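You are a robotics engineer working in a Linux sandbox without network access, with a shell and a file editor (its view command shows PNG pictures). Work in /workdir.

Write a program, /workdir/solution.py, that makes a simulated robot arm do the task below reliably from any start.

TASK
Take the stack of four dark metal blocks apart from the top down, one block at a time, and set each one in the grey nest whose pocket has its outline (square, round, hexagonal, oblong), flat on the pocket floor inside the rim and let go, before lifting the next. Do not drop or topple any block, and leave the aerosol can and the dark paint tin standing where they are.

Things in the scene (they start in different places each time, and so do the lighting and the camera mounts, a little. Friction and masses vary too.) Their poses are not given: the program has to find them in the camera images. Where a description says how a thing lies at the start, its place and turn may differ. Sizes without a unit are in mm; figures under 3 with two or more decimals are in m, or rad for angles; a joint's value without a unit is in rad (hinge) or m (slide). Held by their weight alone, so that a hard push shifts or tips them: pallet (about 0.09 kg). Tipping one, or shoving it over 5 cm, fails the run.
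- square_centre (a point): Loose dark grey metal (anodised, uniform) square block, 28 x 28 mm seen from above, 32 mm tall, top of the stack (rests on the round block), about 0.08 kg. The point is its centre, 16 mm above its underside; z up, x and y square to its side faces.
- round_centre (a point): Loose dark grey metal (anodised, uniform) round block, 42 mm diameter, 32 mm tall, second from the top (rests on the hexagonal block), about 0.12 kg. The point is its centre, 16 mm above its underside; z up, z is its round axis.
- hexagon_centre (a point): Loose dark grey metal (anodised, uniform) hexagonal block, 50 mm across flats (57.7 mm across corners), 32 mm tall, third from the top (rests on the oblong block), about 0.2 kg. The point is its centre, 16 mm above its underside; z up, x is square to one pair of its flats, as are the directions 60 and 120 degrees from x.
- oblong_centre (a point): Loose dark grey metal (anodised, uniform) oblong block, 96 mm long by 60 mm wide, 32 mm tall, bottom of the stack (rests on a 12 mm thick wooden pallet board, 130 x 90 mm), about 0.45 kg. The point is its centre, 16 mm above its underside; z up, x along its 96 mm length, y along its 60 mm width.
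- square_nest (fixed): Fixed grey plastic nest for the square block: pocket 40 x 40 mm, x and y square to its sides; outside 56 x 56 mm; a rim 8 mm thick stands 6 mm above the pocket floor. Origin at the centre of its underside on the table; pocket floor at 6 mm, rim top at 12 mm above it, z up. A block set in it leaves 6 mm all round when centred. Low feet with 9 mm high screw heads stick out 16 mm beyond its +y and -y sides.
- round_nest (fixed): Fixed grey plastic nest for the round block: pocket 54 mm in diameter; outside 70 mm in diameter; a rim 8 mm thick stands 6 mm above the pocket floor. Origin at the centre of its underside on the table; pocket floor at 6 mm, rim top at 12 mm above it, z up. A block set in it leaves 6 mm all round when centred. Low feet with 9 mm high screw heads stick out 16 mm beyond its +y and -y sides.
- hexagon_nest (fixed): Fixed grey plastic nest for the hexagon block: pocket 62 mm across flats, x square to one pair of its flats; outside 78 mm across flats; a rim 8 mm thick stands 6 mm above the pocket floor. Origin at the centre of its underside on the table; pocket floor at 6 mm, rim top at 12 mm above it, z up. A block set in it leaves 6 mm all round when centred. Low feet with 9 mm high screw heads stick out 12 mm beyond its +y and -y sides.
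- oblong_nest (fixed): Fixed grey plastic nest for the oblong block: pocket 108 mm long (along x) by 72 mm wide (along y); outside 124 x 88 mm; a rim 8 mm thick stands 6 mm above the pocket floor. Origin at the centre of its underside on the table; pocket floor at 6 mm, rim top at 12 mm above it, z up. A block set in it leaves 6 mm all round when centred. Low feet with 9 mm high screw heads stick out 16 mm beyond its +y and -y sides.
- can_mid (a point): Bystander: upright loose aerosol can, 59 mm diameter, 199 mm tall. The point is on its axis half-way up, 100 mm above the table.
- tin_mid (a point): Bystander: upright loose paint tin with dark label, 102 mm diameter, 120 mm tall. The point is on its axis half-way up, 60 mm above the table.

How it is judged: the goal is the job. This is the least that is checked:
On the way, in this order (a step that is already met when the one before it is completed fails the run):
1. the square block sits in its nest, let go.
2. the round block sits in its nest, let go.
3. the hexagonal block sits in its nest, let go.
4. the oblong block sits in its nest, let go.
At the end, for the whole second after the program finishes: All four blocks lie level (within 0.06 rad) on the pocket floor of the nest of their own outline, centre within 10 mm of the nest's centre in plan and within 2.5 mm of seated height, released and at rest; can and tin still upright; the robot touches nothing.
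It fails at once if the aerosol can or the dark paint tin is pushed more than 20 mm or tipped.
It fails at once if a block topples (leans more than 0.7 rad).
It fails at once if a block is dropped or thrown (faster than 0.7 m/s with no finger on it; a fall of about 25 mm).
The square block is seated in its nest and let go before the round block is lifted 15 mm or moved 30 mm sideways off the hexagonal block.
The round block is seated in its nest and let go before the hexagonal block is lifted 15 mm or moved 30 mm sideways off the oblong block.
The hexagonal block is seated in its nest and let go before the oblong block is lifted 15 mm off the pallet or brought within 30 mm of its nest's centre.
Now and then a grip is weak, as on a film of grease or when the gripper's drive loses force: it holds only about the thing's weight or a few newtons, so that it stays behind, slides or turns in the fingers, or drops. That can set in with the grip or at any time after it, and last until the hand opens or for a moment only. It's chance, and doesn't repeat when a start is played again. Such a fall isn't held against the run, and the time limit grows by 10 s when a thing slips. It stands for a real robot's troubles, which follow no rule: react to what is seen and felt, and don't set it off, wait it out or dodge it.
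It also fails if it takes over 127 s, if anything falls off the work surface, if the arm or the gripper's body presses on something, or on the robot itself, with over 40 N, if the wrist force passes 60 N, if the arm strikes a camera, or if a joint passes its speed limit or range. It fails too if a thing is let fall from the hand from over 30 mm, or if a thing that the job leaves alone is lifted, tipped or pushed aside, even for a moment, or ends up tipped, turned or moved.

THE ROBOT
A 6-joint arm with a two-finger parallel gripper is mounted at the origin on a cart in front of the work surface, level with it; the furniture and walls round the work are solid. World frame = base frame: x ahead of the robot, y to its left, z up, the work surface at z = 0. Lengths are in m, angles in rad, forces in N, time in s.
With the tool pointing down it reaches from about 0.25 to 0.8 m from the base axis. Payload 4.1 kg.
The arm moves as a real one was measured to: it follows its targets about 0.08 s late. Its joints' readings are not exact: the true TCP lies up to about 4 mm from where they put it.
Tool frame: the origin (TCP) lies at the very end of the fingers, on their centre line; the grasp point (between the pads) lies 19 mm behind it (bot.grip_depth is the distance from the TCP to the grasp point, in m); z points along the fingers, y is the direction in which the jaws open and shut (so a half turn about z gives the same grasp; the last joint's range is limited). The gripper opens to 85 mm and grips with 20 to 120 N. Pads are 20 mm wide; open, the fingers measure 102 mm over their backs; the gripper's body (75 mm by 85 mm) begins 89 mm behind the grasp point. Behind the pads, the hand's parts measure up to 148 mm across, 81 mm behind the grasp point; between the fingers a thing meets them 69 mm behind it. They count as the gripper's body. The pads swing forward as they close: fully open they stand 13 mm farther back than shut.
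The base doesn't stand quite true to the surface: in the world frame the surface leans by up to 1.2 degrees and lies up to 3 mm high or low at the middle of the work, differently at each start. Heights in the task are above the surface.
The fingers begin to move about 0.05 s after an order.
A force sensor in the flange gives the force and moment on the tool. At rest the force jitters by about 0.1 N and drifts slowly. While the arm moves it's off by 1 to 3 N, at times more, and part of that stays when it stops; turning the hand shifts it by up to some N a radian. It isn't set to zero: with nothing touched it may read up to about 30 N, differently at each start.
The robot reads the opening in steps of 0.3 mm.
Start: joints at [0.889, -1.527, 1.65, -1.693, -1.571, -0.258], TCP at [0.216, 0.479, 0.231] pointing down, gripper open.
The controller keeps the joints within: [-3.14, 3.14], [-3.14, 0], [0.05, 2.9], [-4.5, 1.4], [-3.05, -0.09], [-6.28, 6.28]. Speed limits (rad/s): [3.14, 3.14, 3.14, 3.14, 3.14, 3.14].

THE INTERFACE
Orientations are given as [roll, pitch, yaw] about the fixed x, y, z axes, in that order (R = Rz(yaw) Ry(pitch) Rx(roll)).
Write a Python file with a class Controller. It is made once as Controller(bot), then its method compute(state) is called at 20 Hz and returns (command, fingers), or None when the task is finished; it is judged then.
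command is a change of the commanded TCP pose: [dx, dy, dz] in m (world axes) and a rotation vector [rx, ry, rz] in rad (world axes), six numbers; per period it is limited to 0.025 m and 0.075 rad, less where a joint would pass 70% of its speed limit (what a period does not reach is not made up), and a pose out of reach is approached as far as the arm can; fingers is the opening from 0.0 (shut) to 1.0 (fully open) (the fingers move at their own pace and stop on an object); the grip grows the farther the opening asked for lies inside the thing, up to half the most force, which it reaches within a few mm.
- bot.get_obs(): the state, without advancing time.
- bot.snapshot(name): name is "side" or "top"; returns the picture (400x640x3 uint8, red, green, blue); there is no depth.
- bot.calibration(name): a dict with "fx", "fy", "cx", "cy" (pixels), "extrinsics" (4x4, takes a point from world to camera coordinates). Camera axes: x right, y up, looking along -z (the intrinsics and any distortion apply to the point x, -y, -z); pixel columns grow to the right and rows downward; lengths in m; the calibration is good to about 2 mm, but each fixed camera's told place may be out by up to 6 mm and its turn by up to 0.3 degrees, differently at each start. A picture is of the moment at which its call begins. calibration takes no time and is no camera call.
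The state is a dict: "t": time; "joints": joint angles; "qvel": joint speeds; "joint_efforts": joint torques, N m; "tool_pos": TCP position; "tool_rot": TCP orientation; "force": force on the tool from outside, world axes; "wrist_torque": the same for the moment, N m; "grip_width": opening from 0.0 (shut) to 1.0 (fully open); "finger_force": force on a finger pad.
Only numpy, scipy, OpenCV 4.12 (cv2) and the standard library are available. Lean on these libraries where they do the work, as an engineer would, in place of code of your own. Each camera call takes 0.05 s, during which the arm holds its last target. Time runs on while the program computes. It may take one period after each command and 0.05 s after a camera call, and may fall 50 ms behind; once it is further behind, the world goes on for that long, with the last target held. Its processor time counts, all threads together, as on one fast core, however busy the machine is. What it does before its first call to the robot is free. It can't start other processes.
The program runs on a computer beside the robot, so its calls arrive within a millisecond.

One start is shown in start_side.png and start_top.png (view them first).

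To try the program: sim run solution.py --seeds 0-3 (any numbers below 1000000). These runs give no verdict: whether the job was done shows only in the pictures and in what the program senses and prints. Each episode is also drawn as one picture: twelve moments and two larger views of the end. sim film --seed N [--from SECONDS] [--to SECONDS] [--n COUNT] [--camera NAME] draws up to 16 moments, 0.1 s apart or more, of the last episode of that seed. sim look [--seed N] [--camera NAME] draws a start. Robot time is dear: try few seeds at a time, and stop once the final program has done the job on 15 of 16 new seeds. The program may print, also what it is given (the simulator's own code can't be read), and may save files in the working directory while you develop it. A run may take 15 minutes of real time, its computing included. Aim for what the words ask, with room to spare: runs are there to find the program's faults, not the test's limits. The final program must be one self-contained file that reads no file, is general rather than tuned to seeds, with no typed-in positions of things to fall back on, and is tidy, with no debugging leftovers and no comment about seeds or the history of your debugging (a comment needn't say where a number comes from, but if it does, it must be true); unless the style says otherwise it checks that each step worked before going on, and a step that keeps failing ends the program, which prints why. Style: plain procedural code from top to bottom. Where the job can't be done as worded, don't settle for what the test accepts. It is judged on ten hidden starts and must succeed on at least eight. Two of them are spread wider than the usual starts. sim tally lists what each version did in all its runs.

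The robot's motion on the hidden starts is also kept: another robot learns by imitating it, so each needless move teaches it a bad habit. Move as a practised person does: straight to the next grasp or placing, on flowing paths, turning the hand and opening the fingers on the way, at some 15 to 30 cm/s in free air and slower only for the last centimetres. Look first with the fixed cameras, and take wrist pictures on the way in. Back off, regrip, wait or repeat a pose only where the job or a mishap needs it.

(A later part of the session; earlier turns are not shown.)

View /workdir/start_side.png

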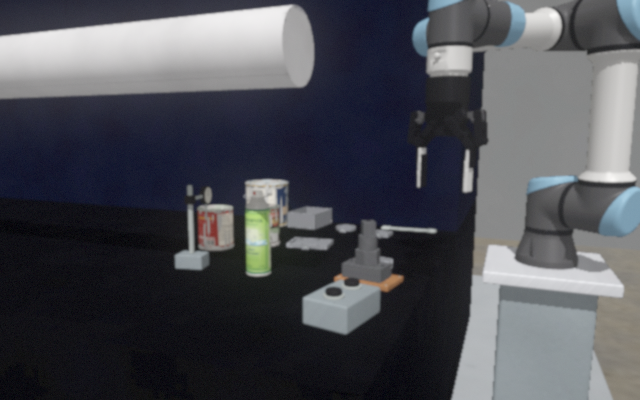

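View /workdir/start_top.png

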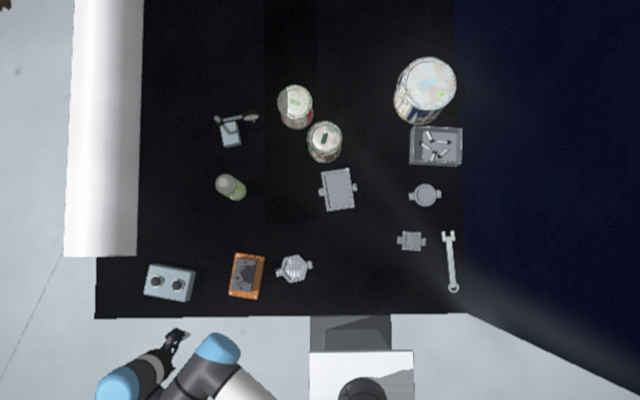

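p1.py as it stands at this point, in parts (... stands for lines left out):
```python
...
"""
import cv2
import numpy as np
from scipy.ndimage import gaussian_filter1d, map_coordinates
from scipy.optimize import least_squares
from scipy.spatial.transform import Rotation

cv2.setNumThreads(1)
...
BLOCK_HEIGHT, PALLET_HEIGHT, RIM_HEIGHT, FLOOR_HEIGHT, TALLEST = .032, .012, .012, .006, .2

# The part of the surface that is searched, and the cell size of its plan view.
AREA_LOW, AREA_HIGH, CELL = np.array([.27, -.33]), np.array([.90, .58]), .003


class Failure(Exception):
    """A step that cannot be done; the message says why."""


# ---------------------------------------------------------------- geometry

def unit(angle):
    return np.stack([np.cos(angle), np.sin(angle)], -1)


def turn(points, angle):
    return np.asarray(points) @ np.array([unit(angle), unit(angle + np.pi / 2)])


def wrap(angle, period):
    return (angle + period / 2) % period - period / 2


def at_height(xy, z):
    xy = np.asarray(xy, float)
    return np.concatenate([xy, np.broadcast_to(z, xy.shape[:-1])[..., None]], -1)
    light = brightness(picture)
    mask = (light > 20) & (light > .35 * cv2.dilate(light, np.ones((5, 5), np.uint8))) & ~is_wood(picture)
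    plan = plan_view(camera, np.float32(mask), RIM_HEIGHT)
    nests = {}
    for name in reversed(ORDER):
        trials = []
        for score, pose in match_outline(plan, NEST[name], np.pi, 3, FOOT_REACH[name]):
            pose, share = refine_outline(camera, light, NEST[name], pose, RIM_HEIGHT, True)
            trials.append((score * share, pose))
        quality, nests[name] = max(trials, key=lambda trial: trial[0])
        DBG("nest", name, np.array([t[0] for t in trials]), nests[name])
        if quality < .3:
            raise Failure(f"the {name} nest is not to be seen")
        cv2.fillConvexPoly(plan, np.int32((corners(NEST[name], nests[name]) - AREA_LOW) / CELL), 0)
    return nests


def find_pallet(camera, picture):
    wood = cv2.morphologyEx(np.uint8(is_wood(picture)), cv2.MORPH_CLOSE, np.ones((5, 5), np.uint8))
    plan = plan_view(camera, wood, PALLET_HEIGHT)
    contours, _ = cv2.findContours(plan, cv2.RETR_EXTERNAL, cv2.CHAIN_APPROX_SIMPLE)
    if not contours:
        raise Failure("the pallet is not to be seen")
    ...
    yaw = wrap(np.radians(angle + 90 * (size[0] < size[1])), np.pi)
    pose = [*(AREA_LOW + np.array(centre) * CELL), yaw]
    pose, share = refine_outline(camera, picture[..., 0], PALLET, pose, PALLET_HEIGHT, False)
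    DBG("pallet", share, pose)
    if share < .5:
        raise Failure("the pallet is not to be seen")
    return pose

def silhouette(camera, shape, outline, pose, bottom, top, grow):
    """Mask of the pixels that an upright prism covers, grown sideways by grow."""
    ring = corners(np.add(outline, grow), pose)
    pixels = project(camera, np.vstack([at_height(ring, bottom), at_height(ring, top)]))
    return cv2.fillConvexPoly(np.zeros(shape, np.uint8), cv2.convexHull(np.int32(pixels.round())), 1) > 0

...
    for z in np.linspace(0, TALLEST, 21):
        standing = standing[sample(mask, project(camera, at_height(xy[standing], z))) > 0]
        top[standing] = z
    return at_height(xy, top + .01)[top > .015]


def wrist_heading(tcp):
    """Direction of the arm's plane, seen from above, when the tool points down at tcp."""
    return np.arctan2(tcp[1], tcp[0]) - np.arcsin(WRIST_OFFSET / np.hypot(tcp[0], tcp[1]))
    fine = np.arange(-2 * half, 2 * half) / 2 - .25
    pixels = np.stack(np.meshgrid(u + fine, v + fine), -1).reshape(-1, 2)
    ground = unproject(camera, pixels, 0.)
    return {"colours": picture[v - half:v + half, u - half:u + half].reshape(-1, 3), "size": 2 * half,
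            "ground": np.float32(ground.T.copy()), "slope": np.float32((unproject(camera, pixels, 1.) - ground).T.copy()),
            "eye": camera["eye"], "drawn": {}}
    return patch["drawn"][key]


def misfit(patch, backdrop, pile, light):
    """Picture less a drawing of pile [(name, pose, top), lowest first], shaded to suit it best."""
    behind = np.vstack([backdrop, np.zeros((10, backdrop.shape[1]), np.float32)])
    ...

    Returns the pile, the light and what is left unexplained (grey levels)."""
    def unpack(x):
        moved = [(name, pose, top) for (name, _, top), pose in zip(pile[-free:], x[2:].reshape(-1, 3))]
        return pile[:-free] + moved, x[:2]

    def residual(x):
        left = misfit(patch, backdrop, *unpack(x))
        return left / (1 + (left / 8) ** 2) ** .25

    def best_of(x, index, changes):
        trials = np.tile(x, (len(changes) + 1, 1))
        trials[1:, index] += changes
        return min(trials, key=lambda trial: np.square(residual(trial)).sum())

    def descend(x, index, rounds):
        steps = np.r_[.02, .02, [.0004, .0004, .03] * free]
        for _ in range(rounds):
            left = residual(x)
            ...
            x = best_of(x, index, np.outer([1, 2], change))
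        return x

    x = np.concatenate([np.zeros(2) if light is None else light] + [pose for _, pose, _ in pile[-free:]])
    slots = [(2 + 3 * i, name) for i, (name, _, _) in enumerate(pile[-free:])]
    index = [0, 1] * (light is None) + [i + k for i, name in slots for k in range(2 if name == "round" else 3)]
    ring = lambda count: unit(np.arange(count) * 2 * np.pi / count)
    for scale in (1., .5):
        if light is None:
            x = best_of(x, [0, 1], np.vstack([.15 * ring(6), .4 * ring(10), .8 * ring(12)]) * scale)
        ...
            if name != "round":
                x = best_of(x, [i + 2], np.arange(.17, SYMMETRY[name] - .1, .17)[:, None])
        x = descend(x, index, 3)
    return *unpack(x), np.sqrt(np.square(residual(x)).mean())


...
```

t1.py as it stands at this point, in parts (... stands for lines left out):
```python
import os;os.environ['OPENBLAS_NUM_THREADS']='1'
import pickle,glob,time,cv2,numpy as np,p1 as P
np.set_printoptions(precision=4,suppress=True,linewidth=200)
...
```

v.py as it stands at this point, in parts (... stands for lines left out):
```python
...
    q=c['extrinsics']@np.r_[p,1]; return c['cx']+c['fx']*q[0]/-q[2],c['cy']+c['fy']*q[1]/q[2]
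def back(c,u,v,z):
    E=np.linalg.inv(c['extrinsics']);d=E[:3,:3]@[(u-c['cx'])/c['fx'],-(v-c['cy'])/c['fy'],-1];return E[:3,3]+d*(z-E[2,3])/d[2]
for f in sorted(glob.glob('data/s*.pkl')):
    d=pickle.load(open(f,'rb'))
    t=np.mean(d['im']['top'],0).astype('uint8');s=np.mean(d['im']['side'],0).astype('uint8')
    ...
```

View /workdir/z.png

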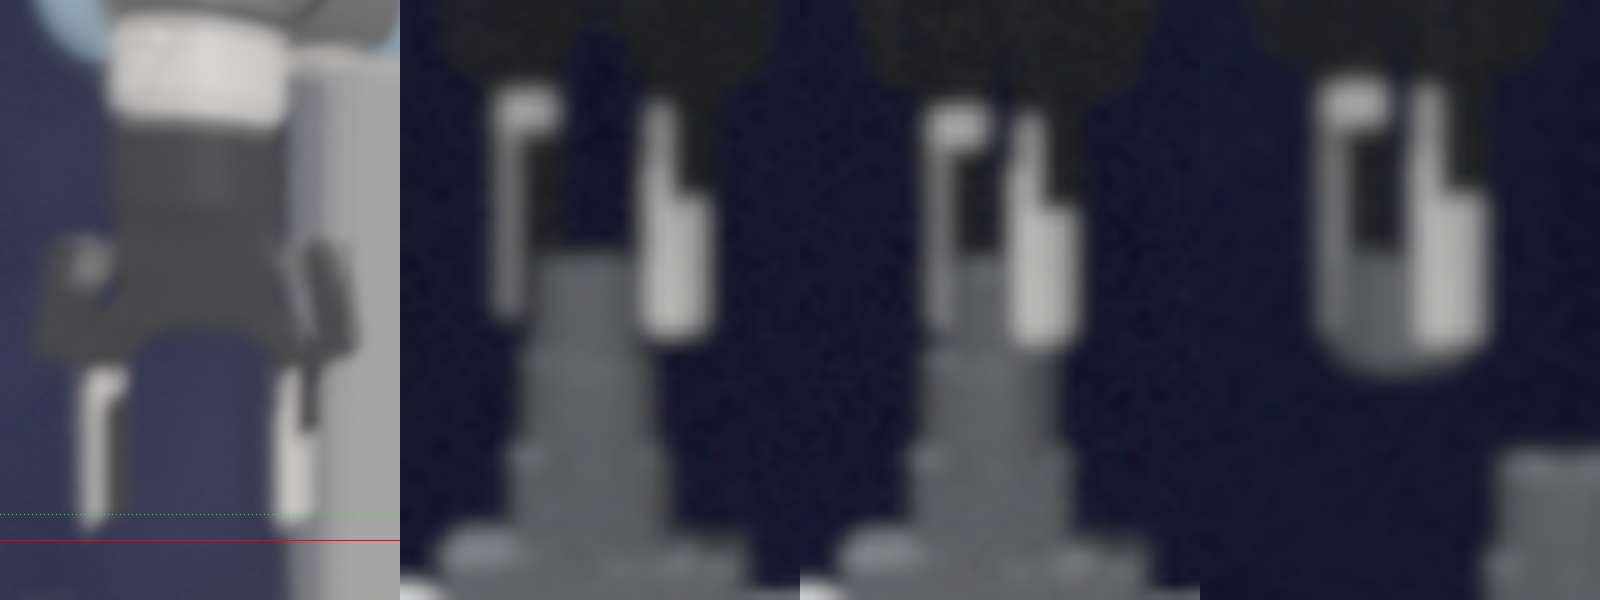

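```bash
cd /workdir; python3 - <<'E'
s=open('p1.py').read()
def cut(a,b,new):
    global s
    i=s.index(a);j=s.index(b,i) if b else len(s);s=s[:i]+new+s[j:]
def rep(a,b):
    global s
    assert s.count(a)==1,a;s=s.replace(a,b)
rep("from scipy.ndimage","from scipy.interpolate import BSpline\nfrom scipy.ndimage")
rep("from scipy.spatial.transform","from scipy.spatial.distance import cdist\nfrom scipy.spatial.transform")
rep('''np.array([.90, .58]), .003
''','''np.array([.90, .58]), .003

# The arm's wrist. Heights are above the TCP with the tool pointing down.
WRIST_OFFSET, WRIST_LINK, WRIST_HEIGHT = .1333, .0997, .308
CAP_HEIGHT, CAP_RADIUS = .355, .036
SKIRT_HEIGHT, SKIRT_SLANT, SKIRT_RADIUS = .32, .02, .039  # the cap's slanting lower edge

# The hand and its motion.
STROKE = .085
GRIP_HEIGHT = {"square": .015, "round": .014, "hexagon": .013, "oblong": .011}  # TCP above the underside
PERIOD, SPEED, ACCELERATION, TURN_RATE = .05, .28, .8, 1.2
FEEL_SPEED, TOUCH_SPEED, TOUCH_FORCE, KNOCK_FORCE = .022, .012, 4., 25.
HELD_RISE, EMPTY_RISE = .018, .034  # upright stretch at the ends of a path
SIDE_MARGIN, HEIGHT_MARGIN = .022, .012
ATTEMPTS = 5
''')
cut("    nests = {}\n","def find_pallet",'''    trials = []
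    for name in ORDER:
        for score, pose in match_outline(plan, NEST[name], np.pi, 3, FOOT_REACH[name]):
            pose, share = refine_outline(camera, light, NEST[name], pose, RIM_HEIGHT, True)
            trials.append((score * share, name, pose))
    nests = {}
    for quality, name, pose in sorted(trials, key=lambda trial: -trial[0]):
        if quality > .4 and name not in nests and all(apart(pose, other) > .05 for other in nests.values()):
            nests[name] = pose
    for name in ORDER:
        if name not in nests:
            raise Failure(f"the {name} nest is not to be seen")
    return nests


''')
rep("def at_height",'''def apart(a, b):
    """Distance in plan."""
    return np.linalg.norm(a[..., :2] - b[..., :2], axis=-1)


def at_height''')
rep('    DBG("pallet", share, pose)\n','')
rep("[top > .015]","[(top > .015) & (xy[:, 0] > AREA_LOW[0] + .03)]  # the floor shows at the front")
cut("def wrist_heading","# ------",'''def arm_heading(tcp):
    """Direction of the arm's plane, seen from above, when the tool points down at tcp."""
    return np.arctan2(tcp[1], tcp[0]) - np.arcsin(WRIST_OFFSET / np.hypot(tcp[0], tcp[1]))


def find_cap(camera, picture, cap):
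    """Pixel of the middle of the wrist's blue cap, which is expected at cap; or None."""
    angles = np.linspace(0, 2 * np.pi, 48, endpoint=False)
    normals = unit(angles)
    skirt = SKIRT_HEIGHT - CAP_HEIGHT - SKIRT_SLANT * np.cos(angles - arm_heading(cap))
    pixels = project(camera, cap + np.vstack([at_height(CAP_RADIUS * normals, 0.),
                                              at_height(SKIRT_RADIUS * normals, skirt)]))
    rim = pixels[(pixels @ normals.T).argmax(0)]
    blue = np.maximum(np.minimum(picture[..., 1], picture[..., 2]) - picture[..., 0], 0)
    shift = np.zeros(2)
    for _ in range(2):
        shift, share = fit_edges(blue, lambda p: (rim + p, normals), shift)
    return project(camera, cap) + shift if share > .7 else None


def view_gap(camera, tcp, points):
    """How far the line of sight to each point passes from the arm (negative: hidden)."""
    heading = arm_heading(tcp)
    ahead, left = at_height(unit(heading + np.array([0, np.pi / 2])), 0.)
    up = np.array([0, 0, 1.])
    wrist = tcp[:3] + WRIST_HEIGHT * up
    bend = wrist - WRIST_LINK * ahead
    forearm = bend - WRIST_OFFSET * left
    elbow = at_height((forearm - .35 * ahead)[:2], .56)
    limbs = [(tcp[:3], wrist + .04 * up, .044), (tcp[:3] + .10 * up, tcp[:3] + .13 * up, .07),
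             (wrist, bend - .025 * ahead, .046), (bend, forearm - .025 * left, .048), (forearm, elbow, .052)]
    centres = np.vstack([np.linspace(a, b, 9) for a, b, _ in limbs])
    radii = np.repeat([radius for _, _, radius in limbs], 9)
    eye = camera["eye"]
    scale = (eye[2] - points[:, 2:]) / (eye[2] - centres[:, 2])
    images = eye[:2] + (centres[:, :2] - eye[:2]) * scale[..., None]
    return (apart(images, points[:, None]) - radii * scale).min(1)


''')
cut("    return {\"colours\"","def cover",'''    blur = gaussian_filter1d(np.eye(4 * half, dtype=np.float32), 1.3, 0, mode="nearest")
    return {"colours": picture[v - half:v + half, u - half:u + half].reshape(-1, 3), "pixels": pixels,
            "ground": np.float32(ground.T.copy()),
            "slope": np.float32((unproject(camera, pixels, 1.) - ground).T.copy()),
            "optics": (blur[::2] + blur[1::2]) / 2, "eye": camera["eye"], "drawn": {}}


''')
cut("def misfit","    def residual",'''def draw_backdrop(world, patch):
    """Layers for what lies under the blocks: pallet, nests, and the surface as first seen."""
    xy = (patch["ground"] + RIM_HEIGHT * patch["slope"]).T
    off_pallet = outside(PALLET, world["first_pallet"], xy) > .025
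    pallet = cover(outside(PALLET, world["pallet"], xy))
    nests = sum(cover(outside(NEST[name], pose, xy)) for name, pose in world["nests"].items())
    first = sample(world["first_picture"][..., 1], patch["pixels"]) / 255
    return np.float32([pallet, nests, first * off_pallet, np.ones(len(xy))])


def misfit(patch, backdrop, blocks, light):
    """The patch less a drawing of blocks [(name, pose, top)] in the shades that suit it best."""
    drawing = np.vstack([backdrop, np.zeros((11, backdrop.shape[1]), np.float32)])
    if blocks:
        drawing[-3:-1] = backdrop[:2] * np.max([draw_shadow(patch, *b, RIM_HEIGHT, light) for b in blocks], 0)
    for name, pose, top in sorted(blocks, key=lambda block: block[2]):
        whole, layers = draw_block(patch, name, pose, top)
        drawing *= 1 - whole
        drawing[-11:-3] += layers
        shadows = [draw_shadow(patch, *b, top, light) for b in blocks if b[2] > top + .02]
        if shadows:
            drawing[-1] += layers[0] * np.max(shadows, 0)
    optics = patch["optics"]
    size = optics.shape[1]
    basis = (optics @ drawing.reshape(-1, size, size) @ optics.T).reshape(len(drawing), -1).astype(float)
    shades = np.linalg.solve(basis @ basis.T + .003 * np.eye(len(basis)), basis @ patch["colours"])
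    left = (patch["colours"] - basis.T @ shades).ravel()
    return left / np.sqrt(np.sqrt(1 + (left / 8) ** 2))  # glints and stray shadows count for less


def fit_blocks(patch, backdrop, fixed, free, light, spread):
    """Fit the poses of the free blocks, searching within spread, and the light if it is None.

    Returns those blocks, the light and the mean square misfit."""
    def unpack(x):
        return [(name, pose, top) for (name, _, top), pose in zip(free, x[2:].reshape(-1, 3))]

''')
cut("        left = misfit(patch, backdrop, *unpack(x))","    def best_of","        return misfit(patch, backdrop, fixed + unpack(x), x[:2])\n\n")
rep("[.0004, .0004, .03] * free","[.0004, .0004, .03] * len(free)")
s=s.replace("pile[-free:]","free")
rep("    ring = lambda count: unit(np.arange(count) * 2 * np.pi / count)\n","")
rep("def turn(",'''def ring(count):
    return unit(np.arange(count) * 2 * np.pi / count)


def turn(''')
rep("""    ring = corners(np.add(outline, grow), pose)
    pixels = project(camera, np.vstack([at_height(ring, bottom), at_height(ring, top)]))""","""    rim = corners(np.add(outline, grow), pose)
    pixels = project(camera, np.vstack([at_height(rim, bottom), at_height(rim, top)]))""")
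cut("    return *unpack(x)",None,'''    return unpack(x), x[:2], np.square(residual(x)).mean()


def find_stack(world, picture):
    """Enter the four stacked blocks and the light in world."""
    camera = world["camera"]
    tops = PALLET_HEIGHT + BLOCK_HEIGHT * np.arange(1, 5)
    greyness = 100 * (picture[..., 2] + 5) / (picture[..., 0] + 5)
    oblong, _ = refine_outline(camera, greyness, BLOCK["oblong"], world["pallet"], tops[0], False)
    patch = cut_patch(camera, picture, at_height(oblong[:2], tops[1]), .056)
    stack = [(name, oblong, top) for name, top in zip(reversed(ORDER), tops)]
    stack, world["light"], world["misfit"] = fit_blocks(patch, draw_backdrop(world, patch), [], stack, None, .006)
    world["blocks"] = {name: (pose, top) for name, pose, top in stack}


def refit_block(world, picture, name, pose, top, spread):
    """Fit one block near pose. Returns its pose and the misfit with it and without it."""
    radius = np.linalg.norm(corners(BLOCK[name])[0]) + spread + .008
    patch = cut_patch(world["camera"], picture, at_height(pose[:2], top), radius)
    backdrop = draw_backdrop(world, patch)
    others = [(other, *place) for other, place in world["blocks"].items()
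              if other != name and apart(place[0], pose) < radius + .07]
    (block,), _, left = fit_blocks(patch, backdrop, others, [(name, pose, top)], world["light"], spread)
    return block[1], left, np.square(misfit(patch, backdrop, others, world["light"])).mean()


def resting_top(world, name, pose):
    """Height of a block's top if it stands on whatever lies under its centre."""
    supports = [(PALLET, world["pallet"], PALLET_HEIGHT)]
    supports += [(NEST[other], nest, FLOOR_HEIGHT + .003) for other, nest in world["nests"].items()]
    supports += [(BLOCK[other], *place) for other, place in world["blocks"].items() if other != name]
    return BLOCK_HEIGHT + max([0.] + [top for outline, at, top in supports if outside(outline, at, pose[:2]) < 0])


def search_block(world, picture, name, hints):
    """Pose and top of a block that may lie anywhere in view; or None."""
    camera = world["camera"]
    changed = np.abs(cv2.blur(picture - world["first_picture"], (3, 3))).max(2) > 18
    plan = plan_view(camera, np.float32(changed & (brightness(picture) > 20) & ~is_wood(picture)), BLOCK_HEIGHT)
    rows, columns = np.nonzero(plan)
    xy = AREA_LOW + CELL * np.column_stack([columns, rows])
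    known = view_gap(camera, world["target"], at_height(xy, BLOCK_HEIGHT)) < 0
    for other, (pose, _) in world["blocks"].items():
        if other != name:
            known |= outside(BLOCK[other], pose, xy) < .002
    plan[rows[known], columns[known]] = 0
    matches = match_outline(plan, BLOCK[name], SYMMETRY[name], 3)
    found = []
    for pose in hints + [pose for score, pose in matches if score > .2]:
        for spread in (.012, .004):
            top = resting_top(world, name, pose)
            pose, left, without = refit_block(world, picture, name, pose, top, spread)
        if left < .8 * without and view_gap(camera, world["target"], at_height([pose[:2]], top))[0] > .02:
            found.append((left / without, pose, top))
    return min(found, key=lambda trial: trial[0])[1:] if found else None


def survey(bot):
    """Look at the scene. Returns the record of all that is known, which the steps keep up."""
    state, camera = bot.get_obs(), read_camera(bot)
    picture = np.mean([bot.snapshot("top") for _ in range(2)], 0, dtype=np.float32)
    nests, pallet = find_nests(camera, picture), find_pallet(camera, picture)
    world = {"bot": bot, "state": state, "camera": camera, "corrected_camera": camera, "sightings": [],
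             "first_picture": picture, "nests": nests, "pallet": pallet, "first_pallet": pallet,
             "posts": find_bystanders(camera, picture, nests, pallet),
             "middle": np.mean([pallet, *nests.values()], 0)[:2],
             "slope": np.zeros(2), "slope_doubt": .01 ** 2 * np.eye(2),
             "target": np.array([*state["tool_pos"], state["tool_rot"][2]]), "opening": STROKE}
    find_stack(world, picture)
    return world


# ---------------------------------------------------------------- from camera to arm

def look(world):
    """Take a picture, and correct the camera's pose by where it shows the wrist."""
    told, state = world["camera"], world["bot"].get_obs()
    picture = np.float32(world["bot"].snapshot("top"))
    cap = state["tool_pos"] - Rotation.from_euler("xyz", state["tool_rot"]).apply([0, 0, CAP_HEIGHT])
    pixel = find_cap(world["corrected_camera"], picture, cap)
    if pixel is None:
        return picture
    world["sightings"].append((cap, pixel))
    caps, pixels = map(np.array, zip(*world["sightings"]))

    def corrected(x):  # x is in units of the camera's usual errors of place and turn
        return {"eye": told["eye"] + .003 * x[:3],
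                "matrix": told["matrix"] @ Rotation.from_rotvec(.0025 * x[3:]).as_matrix()}

    fit = least_squares(lambda x: np.r_[(project(corrected(x), caps) - pixels).ravel() / .2, x], np.zeros(6))
    world["corrected_camera"] = corrected(fit.x)
    return picture


def to_robot(world, pose, height):
    """Where on the surface the arm finds a thing whose pose was seen at this height."""
    ground = world["slope"] @ (pose[:2] - world["middle"])
    pixel = project(world["camera"], at_height(pose[:2], height))
    return at_height(unproject(world["corrected_camera"], pixel, ground + height), ground)


def height_doubt(world, span):
    """Standard error of the surface's rise over span."""
    return np.sqrt(span @ world["slope_doubt"] @ span + .0008 ** 2)


def learn_slope(world, span, surprise):
    """Take in that the surface rose by surprise more than expected over span, if that is credible."""
    doubt = height_doubt(world, span)
    if abs(surprise) < 2.5 * doubt:
        gain = world["slope_doubt"] @ span / doubt ** 2
        world["slope"] = world["slope"] + gain * surprise
        world["slope_doubt"] = world["slope_doubt"] - np.outer(gain, gain) * doubt ** 2


# ---------------------------------------------------------------- planning

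def obstacles(world, without=None):
    """Posts (x, y, top) for the bystanders, the blocks, the pallet and the nests."""
    prisms = [(BLOCK[name], *place) for name, place in world["blocks"].items() if name != without]
    prisms += [(NEST[name], pose, RIM_HEIGHT) for name, pose in world["nests"].items() if name != without]
    prisms += [(PALLET, world["pallet"], PALLET_HEIGHT)]
    posts = [world["posts"]]
    for outline, pose, top in prisms:
        ends = corners(outline, pose)
        rim = np.linspace(ends, np.roll(ends, 1, 0), 28 // len(outline), endpoint=False).reshape(-1, 2)
        posts.append(at_height(np.vstack([rim, pose[:2]]), top))
    return np.vstack(posts)


def hand_gaps(poses, posts, opening, held=None):
    """For each part of the hand: its gap in plan (poses x posts), and its height above the TCP."""
    parts = [(0., .045, .10)]
    for side in (-1, 1):
        parts += [(side * (opening / 2 + .003), .011, 0.), (side * (.043 + .13 * opening), .024, .08)]
    if held:
        parts.append((0., np.linalg.norm(corners(BLOCK[held])[0]), -GRIP_HEIGHT[held]))
    jaw = unit(poses[:, 3] + np.pi / 2)
    return [(cdist(poses[:, :2] + offset * jaw, posts[:, :2]) - radius, height) for offset, radius, height in parts]


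def crowding(posts, place, yaws, opening):
    """For each yaw of the hand at place, by how much it comes nearer to a post than it should."""
    poses = np.column_stack([np.tile(place, (len(yaws), 1)), yaws])
    gaps = [np.where(posts[:, 2] > place[2] + height - .004, gap, 1.).min(1)
            for gap, height in hand_gaps(poses, posts, opening)]
    return np.maximum(SIDE_MARGIN - np.min(gaps, 0), 0)


def open_width(name):
    return min(GRIP_WIDTH[name] + .03, STROKE)


def choose_yaws(world, name):
    """Hand yaws for grasping and for placing a block: clear of other things, with little turning."""
    pose, top = world["blocks"][name]
    nest, posts, now = world["nests"][name], obstacles(world, name), world["target"][3]
    options = GRIP_TURN[name] + np.arange(-4 * np.pi, 4 * np.pi, SYMMETRY[name])
    grasps, places = (yaws[np.abs(yaws) < 3.6] for yaws in (wrap(pose[2], np.pi) + options, nest[2] + options))
    if name == "round":
        grasps = places = now + options[np.abs(now + options) < 3.6]
    at_grasp = crowding(posts, [*pose[:2], top - BLOCK_HEIGHT + GRIP_HEIGHT[name]], grasps, open_width(name))
    at_place = crowding(posts, [*nest[:2], FLOOR_HEIGHT + GRIP_HEIGHT[name]], places, GRIP_WIDTH[name] + .016)
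    cost = (np.abs(grasps - now) + 150 * at_grasp)[:, None] + 1.2 * np.abs(places - grasps[:, None]) + 150 * at_place
    i, j = np.unravel_index(cost.argmin(), cost.shape)
    return grasps[i], places[j]


def plan_path(world, goal, opening, held, rise, fall):
    """The shortest clear arch of poses (x, y, z, yaw) to goal, upright for rise and fall at its ends."""
    start = world["target"]
    spline = BSpline(np.r_[0, 0, 0, np.linspace(0, 1, 9), 1, 1, 1], np.eye(11), 3)
    coarse = spline(np.linspace(0, 1, 65))
    distance = apart(start, goal)
    near = min(.25, .08 / max(distance, .01))
    progress = np.array([0, 0, 0, 0, near, .5, 1 - near, 1, 1, 1, 1])
    bulge = np.sqrt(4 * progress * (1 - progress))
    heights = []
    for first in start[2] + 1.6 * rise + np.array([0, .02, .045, .08, .12, .18]):
        for last in goal[2] + 1.6 * fall + np.array([0, .02, .045, .08, .12, .18]):
            for hump in min(.1 * distance, .02) + np.array([0, .02, .05, .1, .16]):
                z = first + (last - first) * progress + hump * bulge
                z[:3], z[-3:] = start[2] + rise * np.array([0, .4, .9]), goal[2] + fall * np.array([.9, .4, 0])
                heights.append(z)
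    z = np.array(heights) @ coarse.T
    posts = obstacles(world, held)
    posts = posts[apart(posts, (start + goal) / 2) < distance / 2 + .25]
    sideways = unit(np.arctan2(*(goal - start)[1::-1]) + np.pi / 2)
    best = (np.inf, None)
    for bend in (0, .03, -.03, .06, -.06, .1, -.1, .15, -.15):
        points = start + np.outer(progress, goal - start)
        points[:, :2] += np.outer(bend * bulge, sideways)
        path = coarse @ points
        length = np.hypot(apart(path[1:], path[:-1]), np.diff(z)).sum(1)
        reach = np.linalg.norm(path[:, :2], axis=1)
        length += 10 * max(0, min(.29, *reach[[0, -1]]) - reach.min(), reach.max() - max(.78, *reach[[0, -1]]))
        if length.min() > best[0]:
            continue
        floor = np.zeros(len(path))
        for gap, height in hand_gaps(path, posts, opening, held):
            needed = posts[:, 2] + HEIGHT_MARGIN - height
            margin = np.full(len(posts), SIDE_MARGIN)
            for end, level in ((0, start[2] + rise), (-1, goal[2] + fall)):  # ask no more room than the ends have
                margin = np.where(needed > level, np.minimum(margin, gap[end] - .003), margin)
            floor = np.maximum(floor, np.where(gap < margin, needed, 0).max(1))
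        floor[np.minimum(apart(path, start), apart(path, goal)) < .002] = 0
        cost = length + 30 * np.maximum(floor - z, 0).max(1)
        if cost.min() < best[0]:
            points[:, 2] = heights[cost.argmin()]
            best = (cost.min(), points)
    return spline(np.linspace(0, 1, 321)) @ best[1]


def time_path(path, end_speed):
    """A path's poses period by period, within the limits of speed, turning and acceleration."""
    moves = np.diff(path, axis=0) * [1, 1, 1, .1]
    lengths = np.linalg.norm(moves, axis=1) + 1e-9
    curvature = np.linalg.norm(np.gradient(moves / lengths[:, None], axis=0), axis=1) / lengths
    to_go = np.cumsum(lengths[::-1])[::-1]
    limits = np.min([np.full(len(lengths), SPEED), np.sqrt(ACCELERATION / np.clip(curvature, .1, 200)),
                     TURN_RATE * lengths / (np.abs(np.diff(path[:, 3])) + 1e-12), .04 + 4 * to_go], 0)
    speeds = np.r_[0, limits[1:], end_speed]
    for i in range(len(lengths)):
        speeds[i + 1] = min(speeds[i + 1], np.sqrt(speeds[i] ** 2 + 2 * ACCELERATION * lengths[i]))
    for i in reversed(range(len(lengths))):
        speeds[i] = min(speeds[i], np.sqrt(speeds[i + 1] ** 2 + 2 * ACCELERATION * lengths[i]))
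    times = np.r_[0, np.cumsum(2 * lengths / (speeds[1:] + speeds[:-1]))]
    ticks = np.linspace(0, times[-1], int(times[-1] / PERIOD) + 2)
    poses = np.column_stack([np.interp(ticks, times, column) for column in path.T])
    poses[1:-1] = (poses[:-2] + 2 * poses[1:-1] + poses[2:]) / 4
    return poses[1:]


def viewpoint(world, spot, radius):
    """The nearest free pose of the hand that leaves all within radius of spot in view."""
    now, posts = world["target"], obstacles(world)
    best = (np.inf, now)
    for xy in now[:2] + np.vstack([[0, 0]] + [step * ring(16) for step in np.arange(.06, .34, .035)]):
        if .34 < np.linalg.norm(xy) < .72 and xy[0] > .24 and AREA_LOW[1] + .16 < xy[1] < AREA_HIGH[1] - .14:
            z = max(now[2] + .05, .1, .03 + posts[apart(posts, xy) < .1, 2].max(initial=0))
            pose = np.array([*xy, min(z, .26), now[3]])
            hidden = max(radius - view_gap(world["camera"], pose, spot[None])[0], 0)
            cost = apart(pose, now) + 2 * z + 20 * hidden
            if cost < best[0]:
                best = (cost, pose)
    return best[1]


# ---------------------------------------------------------------- moving

class Mishap(Exception):
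    """A step that went wrong in a way that a fresh look and a new try may put right."""


def step(world, target):
    """Command one period's move to target (x, y, z, yaw)."""
    change = target - world["target"]
    world["target"] = np.array(target)
    world["state"] = yield [*change[:3], 0., 0., change[3]], float(np.clip(world["opening"] / STROKE, 0, 1))


def jaw_gap(world):
    return world["state"]["grip_width"] * STROKE


def has_slipped_out(world, name):
    return jaw_gap(world) < GRIP_WIDTH[name] - .005


def brake(world, stride):
    for share in (.75, .5, .25, 0):
        yield from step(world, world["target"] + share * stride)


def travel(world, goal, opening, held=None, fall=None, end_speed=0., aim=None):
    """Go to goal in one arch, setting the opening on the way.

    With aim, a picture is taken on the way down and the path is eased over to the place aim() gives."""
    rise = HELD_RISE if held else EMPTY_RISE
    start = world["target"]
    path = plan_path(world, goal, max(opening, world["opening"]), held, rise, rise if fall is None else fall)
    poses = time_path(path, end_speed)
    forces = []
    for i in range(len(poses)):
        if aim and np.linalg.norm((poses[i] - goal)[:3]) < .025:
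            look(world)
            poses[i:, :3] += np.outer(np.sin(np.linspace(0, np.pi / 2, len(poses) - i + 1)[1:]), aim() - goal[:3])
            aim = None
        if np.linalg.norm((poses[i] - start)[:3]) > EMPTY_RISE or i > len(poses) / 2:
            world["opening"] = opening
        stride = poses[i] - world["target"]
        yield from step(world, poses[i])
        forces.append(world["state"]["force"])
        if i > 8 and np.linalg.norm(forces[-1] - np.median(forces[-8:], 0)) > KNOCK_FORCE:
            for pose in poses[i - 2:i - 9:-1]:
                yield from step(world, pose)
            raise Mishap("the hand met something on its way")
        if held and has_slipped_out(world, held):
            world["last_held"] = np.array(world["state"]["tool_pos"])
            yield from brake(world, stride)
            raise Mishap("it slipped out of the fingers")


def feel_down(world, place, doubt, overrun):
    """Sink towards place, slowest within doubt of it, until the hand is borne up or is overrun below it.

    Returns the height of the touch, or None."""
    forces = [world["state"]["force"][2]]
    while world["target"][2] > place[2] - overrun:
        speed = TOUCH_SPEED if world["target"][2] < place[2] + doubt else FEEL_SPEED
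        sideways = np.clip(.5 * (place - world["target"][:3])[:2], -.0015, .0015)
        yield from step(world, world["target"] + [*sideways, -speed * PERIOD, 0])
        free = np.median(forces[-12:])
        if world["state"]["force"][2] > free + TOUCH_FORCE:
            height = world["state"]["tool_pos"][2]
            yield from step(world, np.array([*world["target"][:2], height - .0002, world["target"][3]]))
            if world["state"]["force"][2] > free + .6 * TOUCH_FORCE:
                return height
        forces.append(world["state"]["force"][2])
    return None


def let_go(world):
    world["opening"] = min(jaw_gap(world) + .016, STROKE)
    yield from step(world, world["target"])


def await_open(world):
    for _ in range(20):
        if jaw_gap(world) > world["opening"] - .009 and world["state"]["finger_force"] < 1:
            return
        yield from step(world, world["target"])
    raise Failure("the fingers do not open")


def stand_clear(world, spot, radius):
    """Move the empty hand until spot is in view, and take a picture."""
    if view_gap(world["camera"], world["target"], spot[None])[0] < radius:
        yield from travel(world, viewpoint(world, spot, radius), world["opening"], fall=0.)
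    return look(world)


# ---------------------------------------------------------------- the steps of the job

def reach_for(world, name, yaw, wary):
    """Bring the open fingers round a block and start to close them."""
    pose, top = world["blocks"][name]

    def aim():
        return to_robot(world, pose, top) + [0, 0, top - BLOCK_HEIGHT + GRIP_HEIGHT[name]]

    world["last_held"] = aim()
    if wary:
        yield from travel(world, np.r_[aim() + [0, 0, .03], yaw], open_width(name), fall=.015, end_speed=FEEL_SPEED)
        touch = yield from feel_down(world, aim(), 0., 0.)
        if touch is not None:
            yield from step(world, world["target"] + [0, 0, .007, 0])  # room for the pads to swing forward
            if touch > aim()[2] + .008:
                raise Mishap("a finger came down on something")
    else:
        yield from travel(world, np.r_[aim(), yaw], open_width(name), aim=None if world["sightings"] else aim)
    world["opening"] = GRIP_WIDTH[name] - .012
    yield from step(world, world["target"])


def check_grip(world, name):
    """Wait for the fingers to stop, and check that they hold the block by its flats."""
    for _ in range(16):
        before = jaw_gap(world)
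        yield from step(world, world["target"])
        if has_slipped_out(world, name):
            raise Mishap("the fingers closed on nothing")
        if world["state"]["finger_force"] > 20 and before - jaw_gap(world) < .0005:
            break
    if jaw_gap(world) > GRIP_WIDTH[name] + .0055:
        raise Mishap("it sits askew in the fingers")


def put_in_nest(world, name, yaw):
    """Carry the held block to its nest, set it down and let go. Returns whether it felt seated."""
    top = world["blocks"][name][1]
    taken_at = world["target"]

    def aim():
        place = to_robot(world, world["nests"][name], RIM_HEIGHT)
        rise = world["slope"] @ (place - taken_at[:3])[:2]
        return at_height(place[:2], taken_at[2] - (top - BLOCK_HEIGHT) + FLOOR_HEIGHT + rise)

    span = (aim() - taken_at[:3])[:2]
    doubt = min(2 * height_doubt(world, span), .008)
    above = np.r_[aim() + [0, 0, .014 + doubt], yaw]
    yield from travel(world, above, world["opening"], held=name, fall=.012, end_speed=FEEL_SPEED)
    picture = look(world)
    place = world["last_held"] = aim()
    touch = yield from feel_down(world, place, doubt, .016)
    if has_slipped_out(world, name):
        raise Mishap("it slipped out of the fingers")
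    if touch is None:
        raise Mishap("the pocket floor was not felt")
    yield from let_go(world)
    world["blocks"][name] = (world["nests"][name], FLOOR_HEIGHT + BLOCK_HEIGHT)
    learn_slope(world, span, touch - place[2])
    if name != ORDER[-1]:
        review_block(world, picture, ORDER[ORDER.index(name) + 1])
    yield from await_open(world)
    return abs(touch - place[2]) < .0035


def in_view(world, name):
    pose, top = world["blocks"][name]
    rim = at_height(corners(BLOCK[name], pose), top)
    return view_gap(world["camera"], world["target"], rim).min() > .008


def review_block(world, picture, name):
    """Fit a block of the stack again, now that its top is bare."""
    pose, top = world["blocks"][name]
    if in_view(world, name):
        pose, left, _ = refit_block(world, picture, name, pose, top, .004)
        if left < 1.5 * world["misfit"]:
            world["blocks"][name] = (pose, top)


def pocket_room(world, name):
    """The least gap between a block and the rim of its pocket."""
    pocket = np.subtract(NEST[name], .008)
    return -outside(pocket, world["nests"][name], corners(BLOCK[name], world["blocks"][name][0])).max()


def seen_in_nest(world, picture, name):
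    pose, top = world["blocks"][name]
    pose, left, without = refit_block(world, picture, name, pose, top, .006)
    world["blocks"][name] = (pose, top)
    if left > .8 * without:
        return False
    print(f"{name}: seen {1000 * apart(pose, world['nests'][name]):.1f} mm from its nest's centre, "
          f"{1000 * pocket_room(world, name):.1f} mm clear of the rim")
    return pocket_room(world, name) > .0005


def inspect_nest(world, name):
    """Move the arm out of the way and see whether the block lies inside the rim."""
    pose, top = world["blocks"][name]
    radius = np.linalg.norm(corners(BLOCK[name])[0]) + .005
    picture = yield from stand_clear(world, at_height(pose[:2], top), radius)
    return seen_in_nest(world, picture, name)


def find_again(world, name):
    """After a mishap: open the hand, move it out of the way and find the block."""
    yield from let_go(world)
    yield from await_open(world)
    last_seen = world["blocks"][name][0]
    spot = at_height(world["last_held"][:2], resting_top(world, name, world["last_held"]))
    for radius in (.07, .16):
        picture = yield from stand_clear(world, spot, radius)
        place = search_block(world, picture, name, [last_seen])
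        if place:
            world["blocks"][name] = place
            return
    raise Failure(f"the {name} block is not to be found")


def unstack(bot):
    world = survey(bot)
    tries = dict.fromkeys(ORDER, 0)
    index, unseen = 0, None  # unseen: the block that was felt to be seated but has not been looked at
    while index < len(ORDER):
        name = ORDER[index]
        tries[name] += 1
        if tries[name] > ATTEMPTS:
            raise Failure(f"the {name} block is not in its nest after {ATTEMPTS} tries")
        try:
            grasp_yaw, place_yaw = choose_yaws(world, name)
            yield from reach_for(world, name, grasp_yaw, wary=tries[name] > 1)
            picture = look(world)
            if unseen and in_view(world, unseen) and not seen_in_nest(world, picture, unseen):
                index, name = index - 1, unseen
                world["last_held"] = world["nests"][name]
                raise Mishap("it is not inside the rim")
            yield from check_grip(world, name)
            felt_seated = yield from put_in_nest(world, name, place_yaw)
            unseen = name if felt_seated and name != ORDER[-1] else None
            if not unseen and not (yield from inspect_nest(world, name)):
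                raise Mishap("it is not inside the rim")
            index += 1
        except Mishap as mishap:
            print(f"{name}: {mishap} at {world['state']['t']:.1f} s")
            unseen = None
            yield from find_again(world, name)
            if pocket_room(world, name) > .001:
                print(f"{name}: it has come to lie in its pocket")
                index += 1
    print("All four blocks are in their nests.")


class Controller:
    def __init__(self, bot):
        self.job = unstack(bot)
        self.started = False

    def compute(self, state):
        try:
            command = self.job.send(state if self.started else None)
        except StopIteration:
            return None
        except Failure as failure:
            print(f"Stopped: {failure}.")
            return None
        self.started = True
        return command
''')
open('solution.py','w').write(s)
E
cat > tail.py <<'E'

import pickle,time as _t
np.set_printoptions(precision=4,suppress=True,linewidth=200)
_L={'pics':[],'log':[],'ev':[]};_W={}
def _wrap(n,show):
    f=globals()[n]
    def g(*a,**k):
        t=_t.process_time();r=f(*a,**k);m=show(r,*a)
        if m is not None:print('  [%.2f] %s %.0fms'%(_L['log'][-1][0]['t'] if _L['log'] else 0,n,1e3*(_t.process_time()-t)),*m)
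        return r
    globals()[n]=g
def _sv(r,b): _W['w']=r; return [round(r['misfit'],1),r['light']]
_wrap('survey',_sv)
_wrap('find_cap',lambda r,c,p,cap:[cap,None if r is None else (r-project(c,cap)).round(2)])
_wrap('refit_block',lambda r,w,p,n,pose,top,s:[n,pose,round(top,3),((r[0]-pose)[:2]*1e3).round(1),round(wrap(r[0][2]-pose[2],SYMMETRY[n]),2),round(r[1],1),round(r[2],1)])
_wrap('learn_slope',lambda r,w,sp,su:['surprise %.1f'%(su*1e3),w['slope'],'width %.1f'%(jaw_gap(w)*1e3),'yaw %.2f'%w['target'][3]])
class _B:
    def __init__(s,b):s.b=b;s.get_obs=b.get_obs;s.calibration=b.calibration
    def snapshot(s,n):
        st=s.b.get_obs();im=s.b.snapshot(n);w=_W.get('w')
        _L['pics'].append((st,im,w and {k:(dict(v) if k=='blocks' else v) for k,v in w.items() if k!='bot'}));return im
_C=Controller
class Controller(_C):
    def __init__(s,b):s.b=b;super().__init__(_B(b));s.fn=None
    def compute(s,st):
        r=super().compute(st)
        if not s.fn:s.fn='data/r_%d.pkl'%_t.time_ns();print(s.fn);s.f=open('/workdir/'+s.fn,'wb');s.n=0
        w=_W.get('w');_L['log'].append((st,w['target'],w['opening']))
        pickle.dump(('log',_L['log'][-1]),s.f)
        for p in _L['pics'][s.n:]:pickle.dump(('pics',p),s.f)
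        s.n=len(_L['pics']);s.f.flush()
        return r
E
cat > go.sh <<'E'
cat solution.py tail.py $2 > dev.py; sim run dev.py --seeds $1 > o.txt; cat o.txt
python3 - <<'X'
import re,os
for s,f in re.findall(r'seed (\d+):.*?(data/r_\d+.pkl)',open('o.txt').read(),re.S): os.rename(f,'data/run%s.pkl'%s)
X
E
cat > t3.py <<'E'
import os;os.environ['OPENBLAS_NUM_THREADS']='1'
import pickle,glob,time,cv2,numpy as np,solution as P
np.set_printoptions(precision=3,suppress=True,linewidth=200)
class B:
    def __init__(s,d):s.d=d;s.i=0
    def calibration(s,n):return s.d['cal'][n]
    def get_obs(s):return s.d['st']
    def snapshot(s,n):s.i+=1;return s.d['im'][n][s.i]
O=[]
for f in sorted(glob.glob('data/s*.pkl')):
    t=time.time();w=P.survey(B(pickle.load(open(f,'rb'))));o=w['first_picture'].copy();o[330:]=0
    print(f,'%.2f %.1f'%(time.time()-t,w['misfit']),[np.r_[(p[:2]-w['pallet'][:2])*1000,P.wrap(p[2]-w['pallet'][2],P.SYMMETRY[n])].round(2).tolist() for n,(p,_) in w['blocks'].items()])
    R=[]
    for n,c in zip(P.ORDER,[(255,0,0),(0,255,0),(80,80,255),(255,255,0)]):
        a,b=P.choose_yaws(w,n);p,top=w['blocks'][n];N=w['nests'][n]
        for g,h,r,fl in((np.r_[p[:2],top-.032+P.GRIP_HEIGHT[n],a],None,.034,.034),(np.r_[N[:2],.04,b],n,.018,.012)):
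            t=time.time();q=P.time_path(P.plan_path(w,g,P.open_width(n),h,r,fl),0);R.append('%.1fs/%dms/z%d/y%.1f'%(len(q)*.05,1e3*(time.time()-t),q[:,2].max()*1e3,g[3]));w['target']=g
            cv2.polylines(o,[np.int32(P.project(w['camera'],P.at_height(q[:,:2],0.)))],0,c)
            if h or n!='square':
              for x in q:o[int(399-x[2]*300),int(140+P.apart(x,w['pallet'])*300+(0 if h else 180))%640]=c
        w['blocks'][n]=(N,.038)
    print('   ',*R);O.append(o[100:,130:500])
cv2.imwrite('z2.png',np.vstack([np.hstack(O[i:i+5]) for i in range(0,20,5)])[...,::-1].astype('uint8'))
E
python3 t3.py
```

```text
data/s000.pkl 0.97 32.3 [[1.69, 1.17, -0.0], [3.53, 2.58, 0.07], [3.67, 1.61, -0.01], [5.31, 1.84, 0.44]]
    3.6s/6ms/z284/y0.6 2.4s/6ms/z150/y1.0 2.7s/5ms/z147/y0.6 1.8s/6ms/z119/y0.6 2.0s/6ms/z123/y0.7 1.8s/5ms/z94/y1.2 2.1s/5ms/z106/y0.1 2.6s/6ms/z74/y-0.2
data/s001.pkl 1.42 67.6 [[-1.04, 3.29, 0.03], [-1.47, -5.18, 0.08], [2.34, 0.37, 0.03], [0.27, 0.3, 0.51]]
    3.4s/11ms/z283/y0.8 1.6s/9ms/z148/y0.0 1.7s/10ms/z145/y0.0 2.0s/10ms/z119/y0.0 2.2s/10ms/z123/y-0.1 1.8s/9ms/z94/y-0.6 2.0s/10ms/z106/y0.3 2.6s/11ms/z74/y0.6
data/s002.pkl 1.22 26.3 [[5.18, -0.21, 0.05], [5.28, -0.24, -0.2], [6.06, 1.38, 0.05], [5.47, 0.86, 0.47]]
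    3.0s/9ms/z283/y1.5 1.7s/10ms/z148/y1.1 1.9s/9ms/z146/y1.1 1.9s/9ms/z119/y1.1 2.1s/9ms/z123/y0.8 2.1s/17ms/z94/y0.7 2.4s/14ms/z106/y-0.5 1.5s/8ms/z73/y-0.2
data/s003.pkl 1.02 26.9 [[-2.79, -0.34, 0.01], [-2.81, 0.69, 0.14], [-4.26, -0.37, 0.01], [-4.65, -2.12, -0.0]]
    2.2s/5ms/z280/y1.0 2.2s/10ms/z149/y1.6 2.5s/9ms/z147/y1.6 1.4s/5ms/z117/y1.6 1.7s/5ms/z119/y1.2 1.6s/5ms/z94/y1.1 2.3s/5ms/z106/y2.6 1.9s/6ms/z74/y3.4
data/s004.pkl 0.86 37.3 [[-3.01, -0.87, 0.0], [-1.05, -0.81, -0.0], [-0.18, 2.16, -0.0], [0.74, -0.31, 0.12]]
    2.8s/10ms/z282/y1.9 2.0s/11ms/z148/y1.5 2.2s/10ms/z146/y1.5 1.8s/10ms/z119/y1.5 2.0s/9ms/z123/y1.8 1.4s/8ms/z89/y1.4 2.0s/8ms/z101/y0.2 1.6s/9ms/z74/y-0.2
data/s005.pkl 0.81 37.1 [[4.54, -3.39, 0.04], [2.47, -3.09, -0.27], [2.13, -6.3, 0.03], [1.91, -6.25, 0.7]]
    2.4s/6ms/z280/y0.8 1.6s/6ms/z148/y1.2 1.8s/5ms/z145/y1.2 2.2s/6ms/z120/y1.2 2.5s/6ms/z123/y1.4 1.7s/5ms/z94/y0.9 2.0s/5ms/z106/y0.1 1.8s/5ms/z74/y-0.0
data/s006.pkl 0.90 32.8 [[-3.21, -0.6, 0.01], [-4.82, 0.34, -0.02], [-3.66, -0.27, 0.0], [-2.67, -1.06, 0.45]]
    2.6s/8ms/z282/y0.8 1.7s/9ms/z148/y0.4 1.9s/9ms/z146/y0.4 1.5s/8ms/z118/y0.4 1.8s/8ms/z121/y0.9 1.6s/9ms/z94/y0.9 1.9s/9ms/z106/y0.4 1.9s/10ms/z74/y0.1
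data/s007.pkl 1.19 23.7 [[4.26, -2.99, 0.01], [2.4, -1.95, 0.02], [2.62, -3.99, 0.01], [1.28, -4.91, 0.59]]
    3.1s/11ms/z283/y1.4 1.8s/12ms/z148/y1.3 2.0s/11ms/z146/y1.3 1.6s/11ms/z119/y1.3 1.9s/8ms/z123/y1.3 1.4s/8ms/z90/y1.7 1.8s/8ms/z101/y0.8 2.4s/9ms/z74/y-0.1
data/s008.pkl 1.27 38.2 [[-1.44, -4.58, -0.0], [-1.47, -3.97, 0.06], [-2.77, -5.97, -0.01], [-1.63, -5.29, -0.37]]
    1.9s/10ms/z280/y1.3 1.8s/9ms/z148/y1.3 2.0s/11ms/z146/y1.3 1.5s/11ms/z117/y1.3 1.7s/10ms/z120/y1.7 2.6s/12ms/z94/y1.5 2.9s/11ms/z105/y0.1 2.5s/12ms/z74/y0.4
data/s009.pkl 1.11 29.3 [[1.42, 7.01, 0.04], [2.59, 8.83, -0.19], [2.58, 10.44, 0.04], [4.84, 9.43, 0.73]]
    2.5s/6ms/z281/y1.4 1.9s/6ms/z148/y1.0 2.1s/5ms/z146/y1.0 2.1s/6ms/z120/y1.0 2.3s/6ms/z123/y1.0 1.4s/5ms/z91/y0.9 1.7s/5ms/z103/y0.7 1.6s/5ms/z74/y0.4
data/s010.pkl 1.00 23.0 [[-2.22, 3.86, -0.01], [-2.29, 3.66, 0.11], [-3.47, 2.36, -0.02], [-2.05, -0.09, 0.35]]
    2.6s/8ms/z281/y0.6 1.7s/8ms/z148/y1.4 1.8s/8ms/z146/y1.4 1.5s/8ms/z118/y1.4 1.8s/8ms/z122/y0.9 2.5s/10ms/z94/y1.0 2.8s/10ms/z105/y0.3 2.0s/9ms/z74/y-0.1
data/s011.pkl 1.10 27.6 [[0.33, -2.41, -0.02], [0.64, -0.38, -0.04], [0.77, -2.3, -0.02], [-0.67, -0.31, 0.07]]
    3.5s/11ms/z284/y1.8 1.5s/10ms/z148/y1.6 1.7s/9ms/z143/y1.6 2.9s/17ms/z121/y1.6 3.1s/15ms/z122/y1.7 1.8s/9ms/z94/y1.9 2.2s/9ms/z106/y3.3 1.5s/8ms/z73/y2.9
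data/s012.pkl 1.02 27.6 [[-3.87, 5.85, 0.04], [-5.25, 5.21, 0.14], [-2.69, 3.65, 0.03], [-6.44, 1.99, 0.36]]
    2.9s/9ms/z283/y1.7 2.3s/17ms/z149/y1.6 2.5s/9ms/z147/y1.6 1.6s/12ms/z119/y1.6 1.9s/12ms/z123/y1.5 2.0s/9ms/z94/y1.5 2.3s/9ms/z106/y3.0 1.9s/8ms/z74/y3.0
data/s013.pkl 1.09 28.4 [[5.21, -0.91, 0.05], [4.43, 0.11, -0.2], [3.73, 1.52, 0.05], [3.78, -1.18, -0.08]]
    2.5s/8ms/z281/y1.0 1.6s/8ms/z149/y0.4 1.7s/8ms/z144/y0.4 1.5s/8ms/z118/y0.4 1.8s/8ms/z121/y-0.1 2.1s/8ms/z94/y-0.6 2.3s/8ms/z106/y-0.4 2.0s/9ms/z74/y-0.0
data/s014.pkl 1.16 49.8 [[1.3, -0.92, -0.03], [-0.48, 0.62, -0.31], [0.9, 1.34, -0.03], [1.05, 3.99, -0.75]]
    3.6s/10ms/z284/y-0.4 2.7s/24ms/z150/y-0.5 3.0s/21ms/z148/y-0.5 2.0s/9ms/z119/y-0.5 2.2s/9ms/z123/y-0.4 1.7s/10ms/z94/y-0.5 2.0s/9ms/z106/y0.4 1.4s/8ms/z72/y0.5
data/s015.pkl 0.89 29.5 [[-0.6, 4.11, 0.04], [-1.21, 3.42, 0.2], [-2.2, 2.85, 0.03], [-4.63, 2.18, -0.22]]
    3.5s/6ms/z284/y1.6 2.0s/6ms/z148/y2.0 2.2s/6ms/z146/y2.0 2.0s/6ms/z119/y2.0 2.2s/6ms/z123/y2.0 1.6s/7ms/z94/y2.0 2.1s/5ms/z106/y3.4 2.6s/6ms/z74/y2.9
data/s016.pkl 0.74 40.2 [[-2.66, -3.06, 0.0], [-2.07, -1.65, 0.15], [-1.81, -0.59, -0.01], [-2.65, -1.77, 0.14]]
    3.6s/9ms/z284/y0.7 1.9s/6ms/z148/y0.2 2.1s/6ms/z146/y0.2 1.5s/6ms/z118/y0.2 1.8s/5ms/z122/y0.2 1.4s/5ms/z90/y0.0 1.7s/5ms/z101/y0.5 2.8s/7ms/z73/y0.1
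data/s017.pkl 0.79 25.5 [[1.0, -1.59, 0.04], [0.48, -3.37, 0.28], [-0.46, -2.33, 0.03], [-0.02, -2.71, -0.09]]
    3.6s/6ms/z284/y1.4 1.5s/6ms/z149/y1.7 1.7s/6ms/z144/y1.7 2.0s/6ms/z119/y1.7 2.2s/6ms/z123/y1.7 1.8s/6ms/z94/y2.1 2.1s/6ms/z106/y3.1 2.6s/7ms/z74/y3.2
data/s018.pkl 0.72 30.7 [[5.57, -2.49, 0.01], [5.32, -2.14, 0.24], [3.95, -1.44, 0.0], [4.78, -0.29, -0.2]]
    3.6s/6ms/z284/y1.7 1.9s/6ms/z148/y1.9 2.1s/6ms/z146/y1.9 1.6s/6ms/z119/y1.9 1.9s/6ms/z123/y2.2 2.8s/6ms/z94/y2.1 3.1s/6ms/z105/y3.5 2.1s/10ms/z74/y3.0
data/s019.pkl 0.76 26.9 [[-0.23, 2.86, 0.0], [1.82, 2.38, 0.01], [0.19, 1.42, -0.0], [-0.36, 0.0, 0.65]]
    2.2s/5ms/z280/y0.8 1.7s/7ms/z148/y1.5 1.8s/6ms/z146/y1.5 1.6s/5ms/z119/y1.5 1.9s/6ms/z123/y1.7 2.5s/8ms/z94/y1.7 2.8s/6ms/z105/y0.2 2.0s/6ms/z74/y-0.2
```

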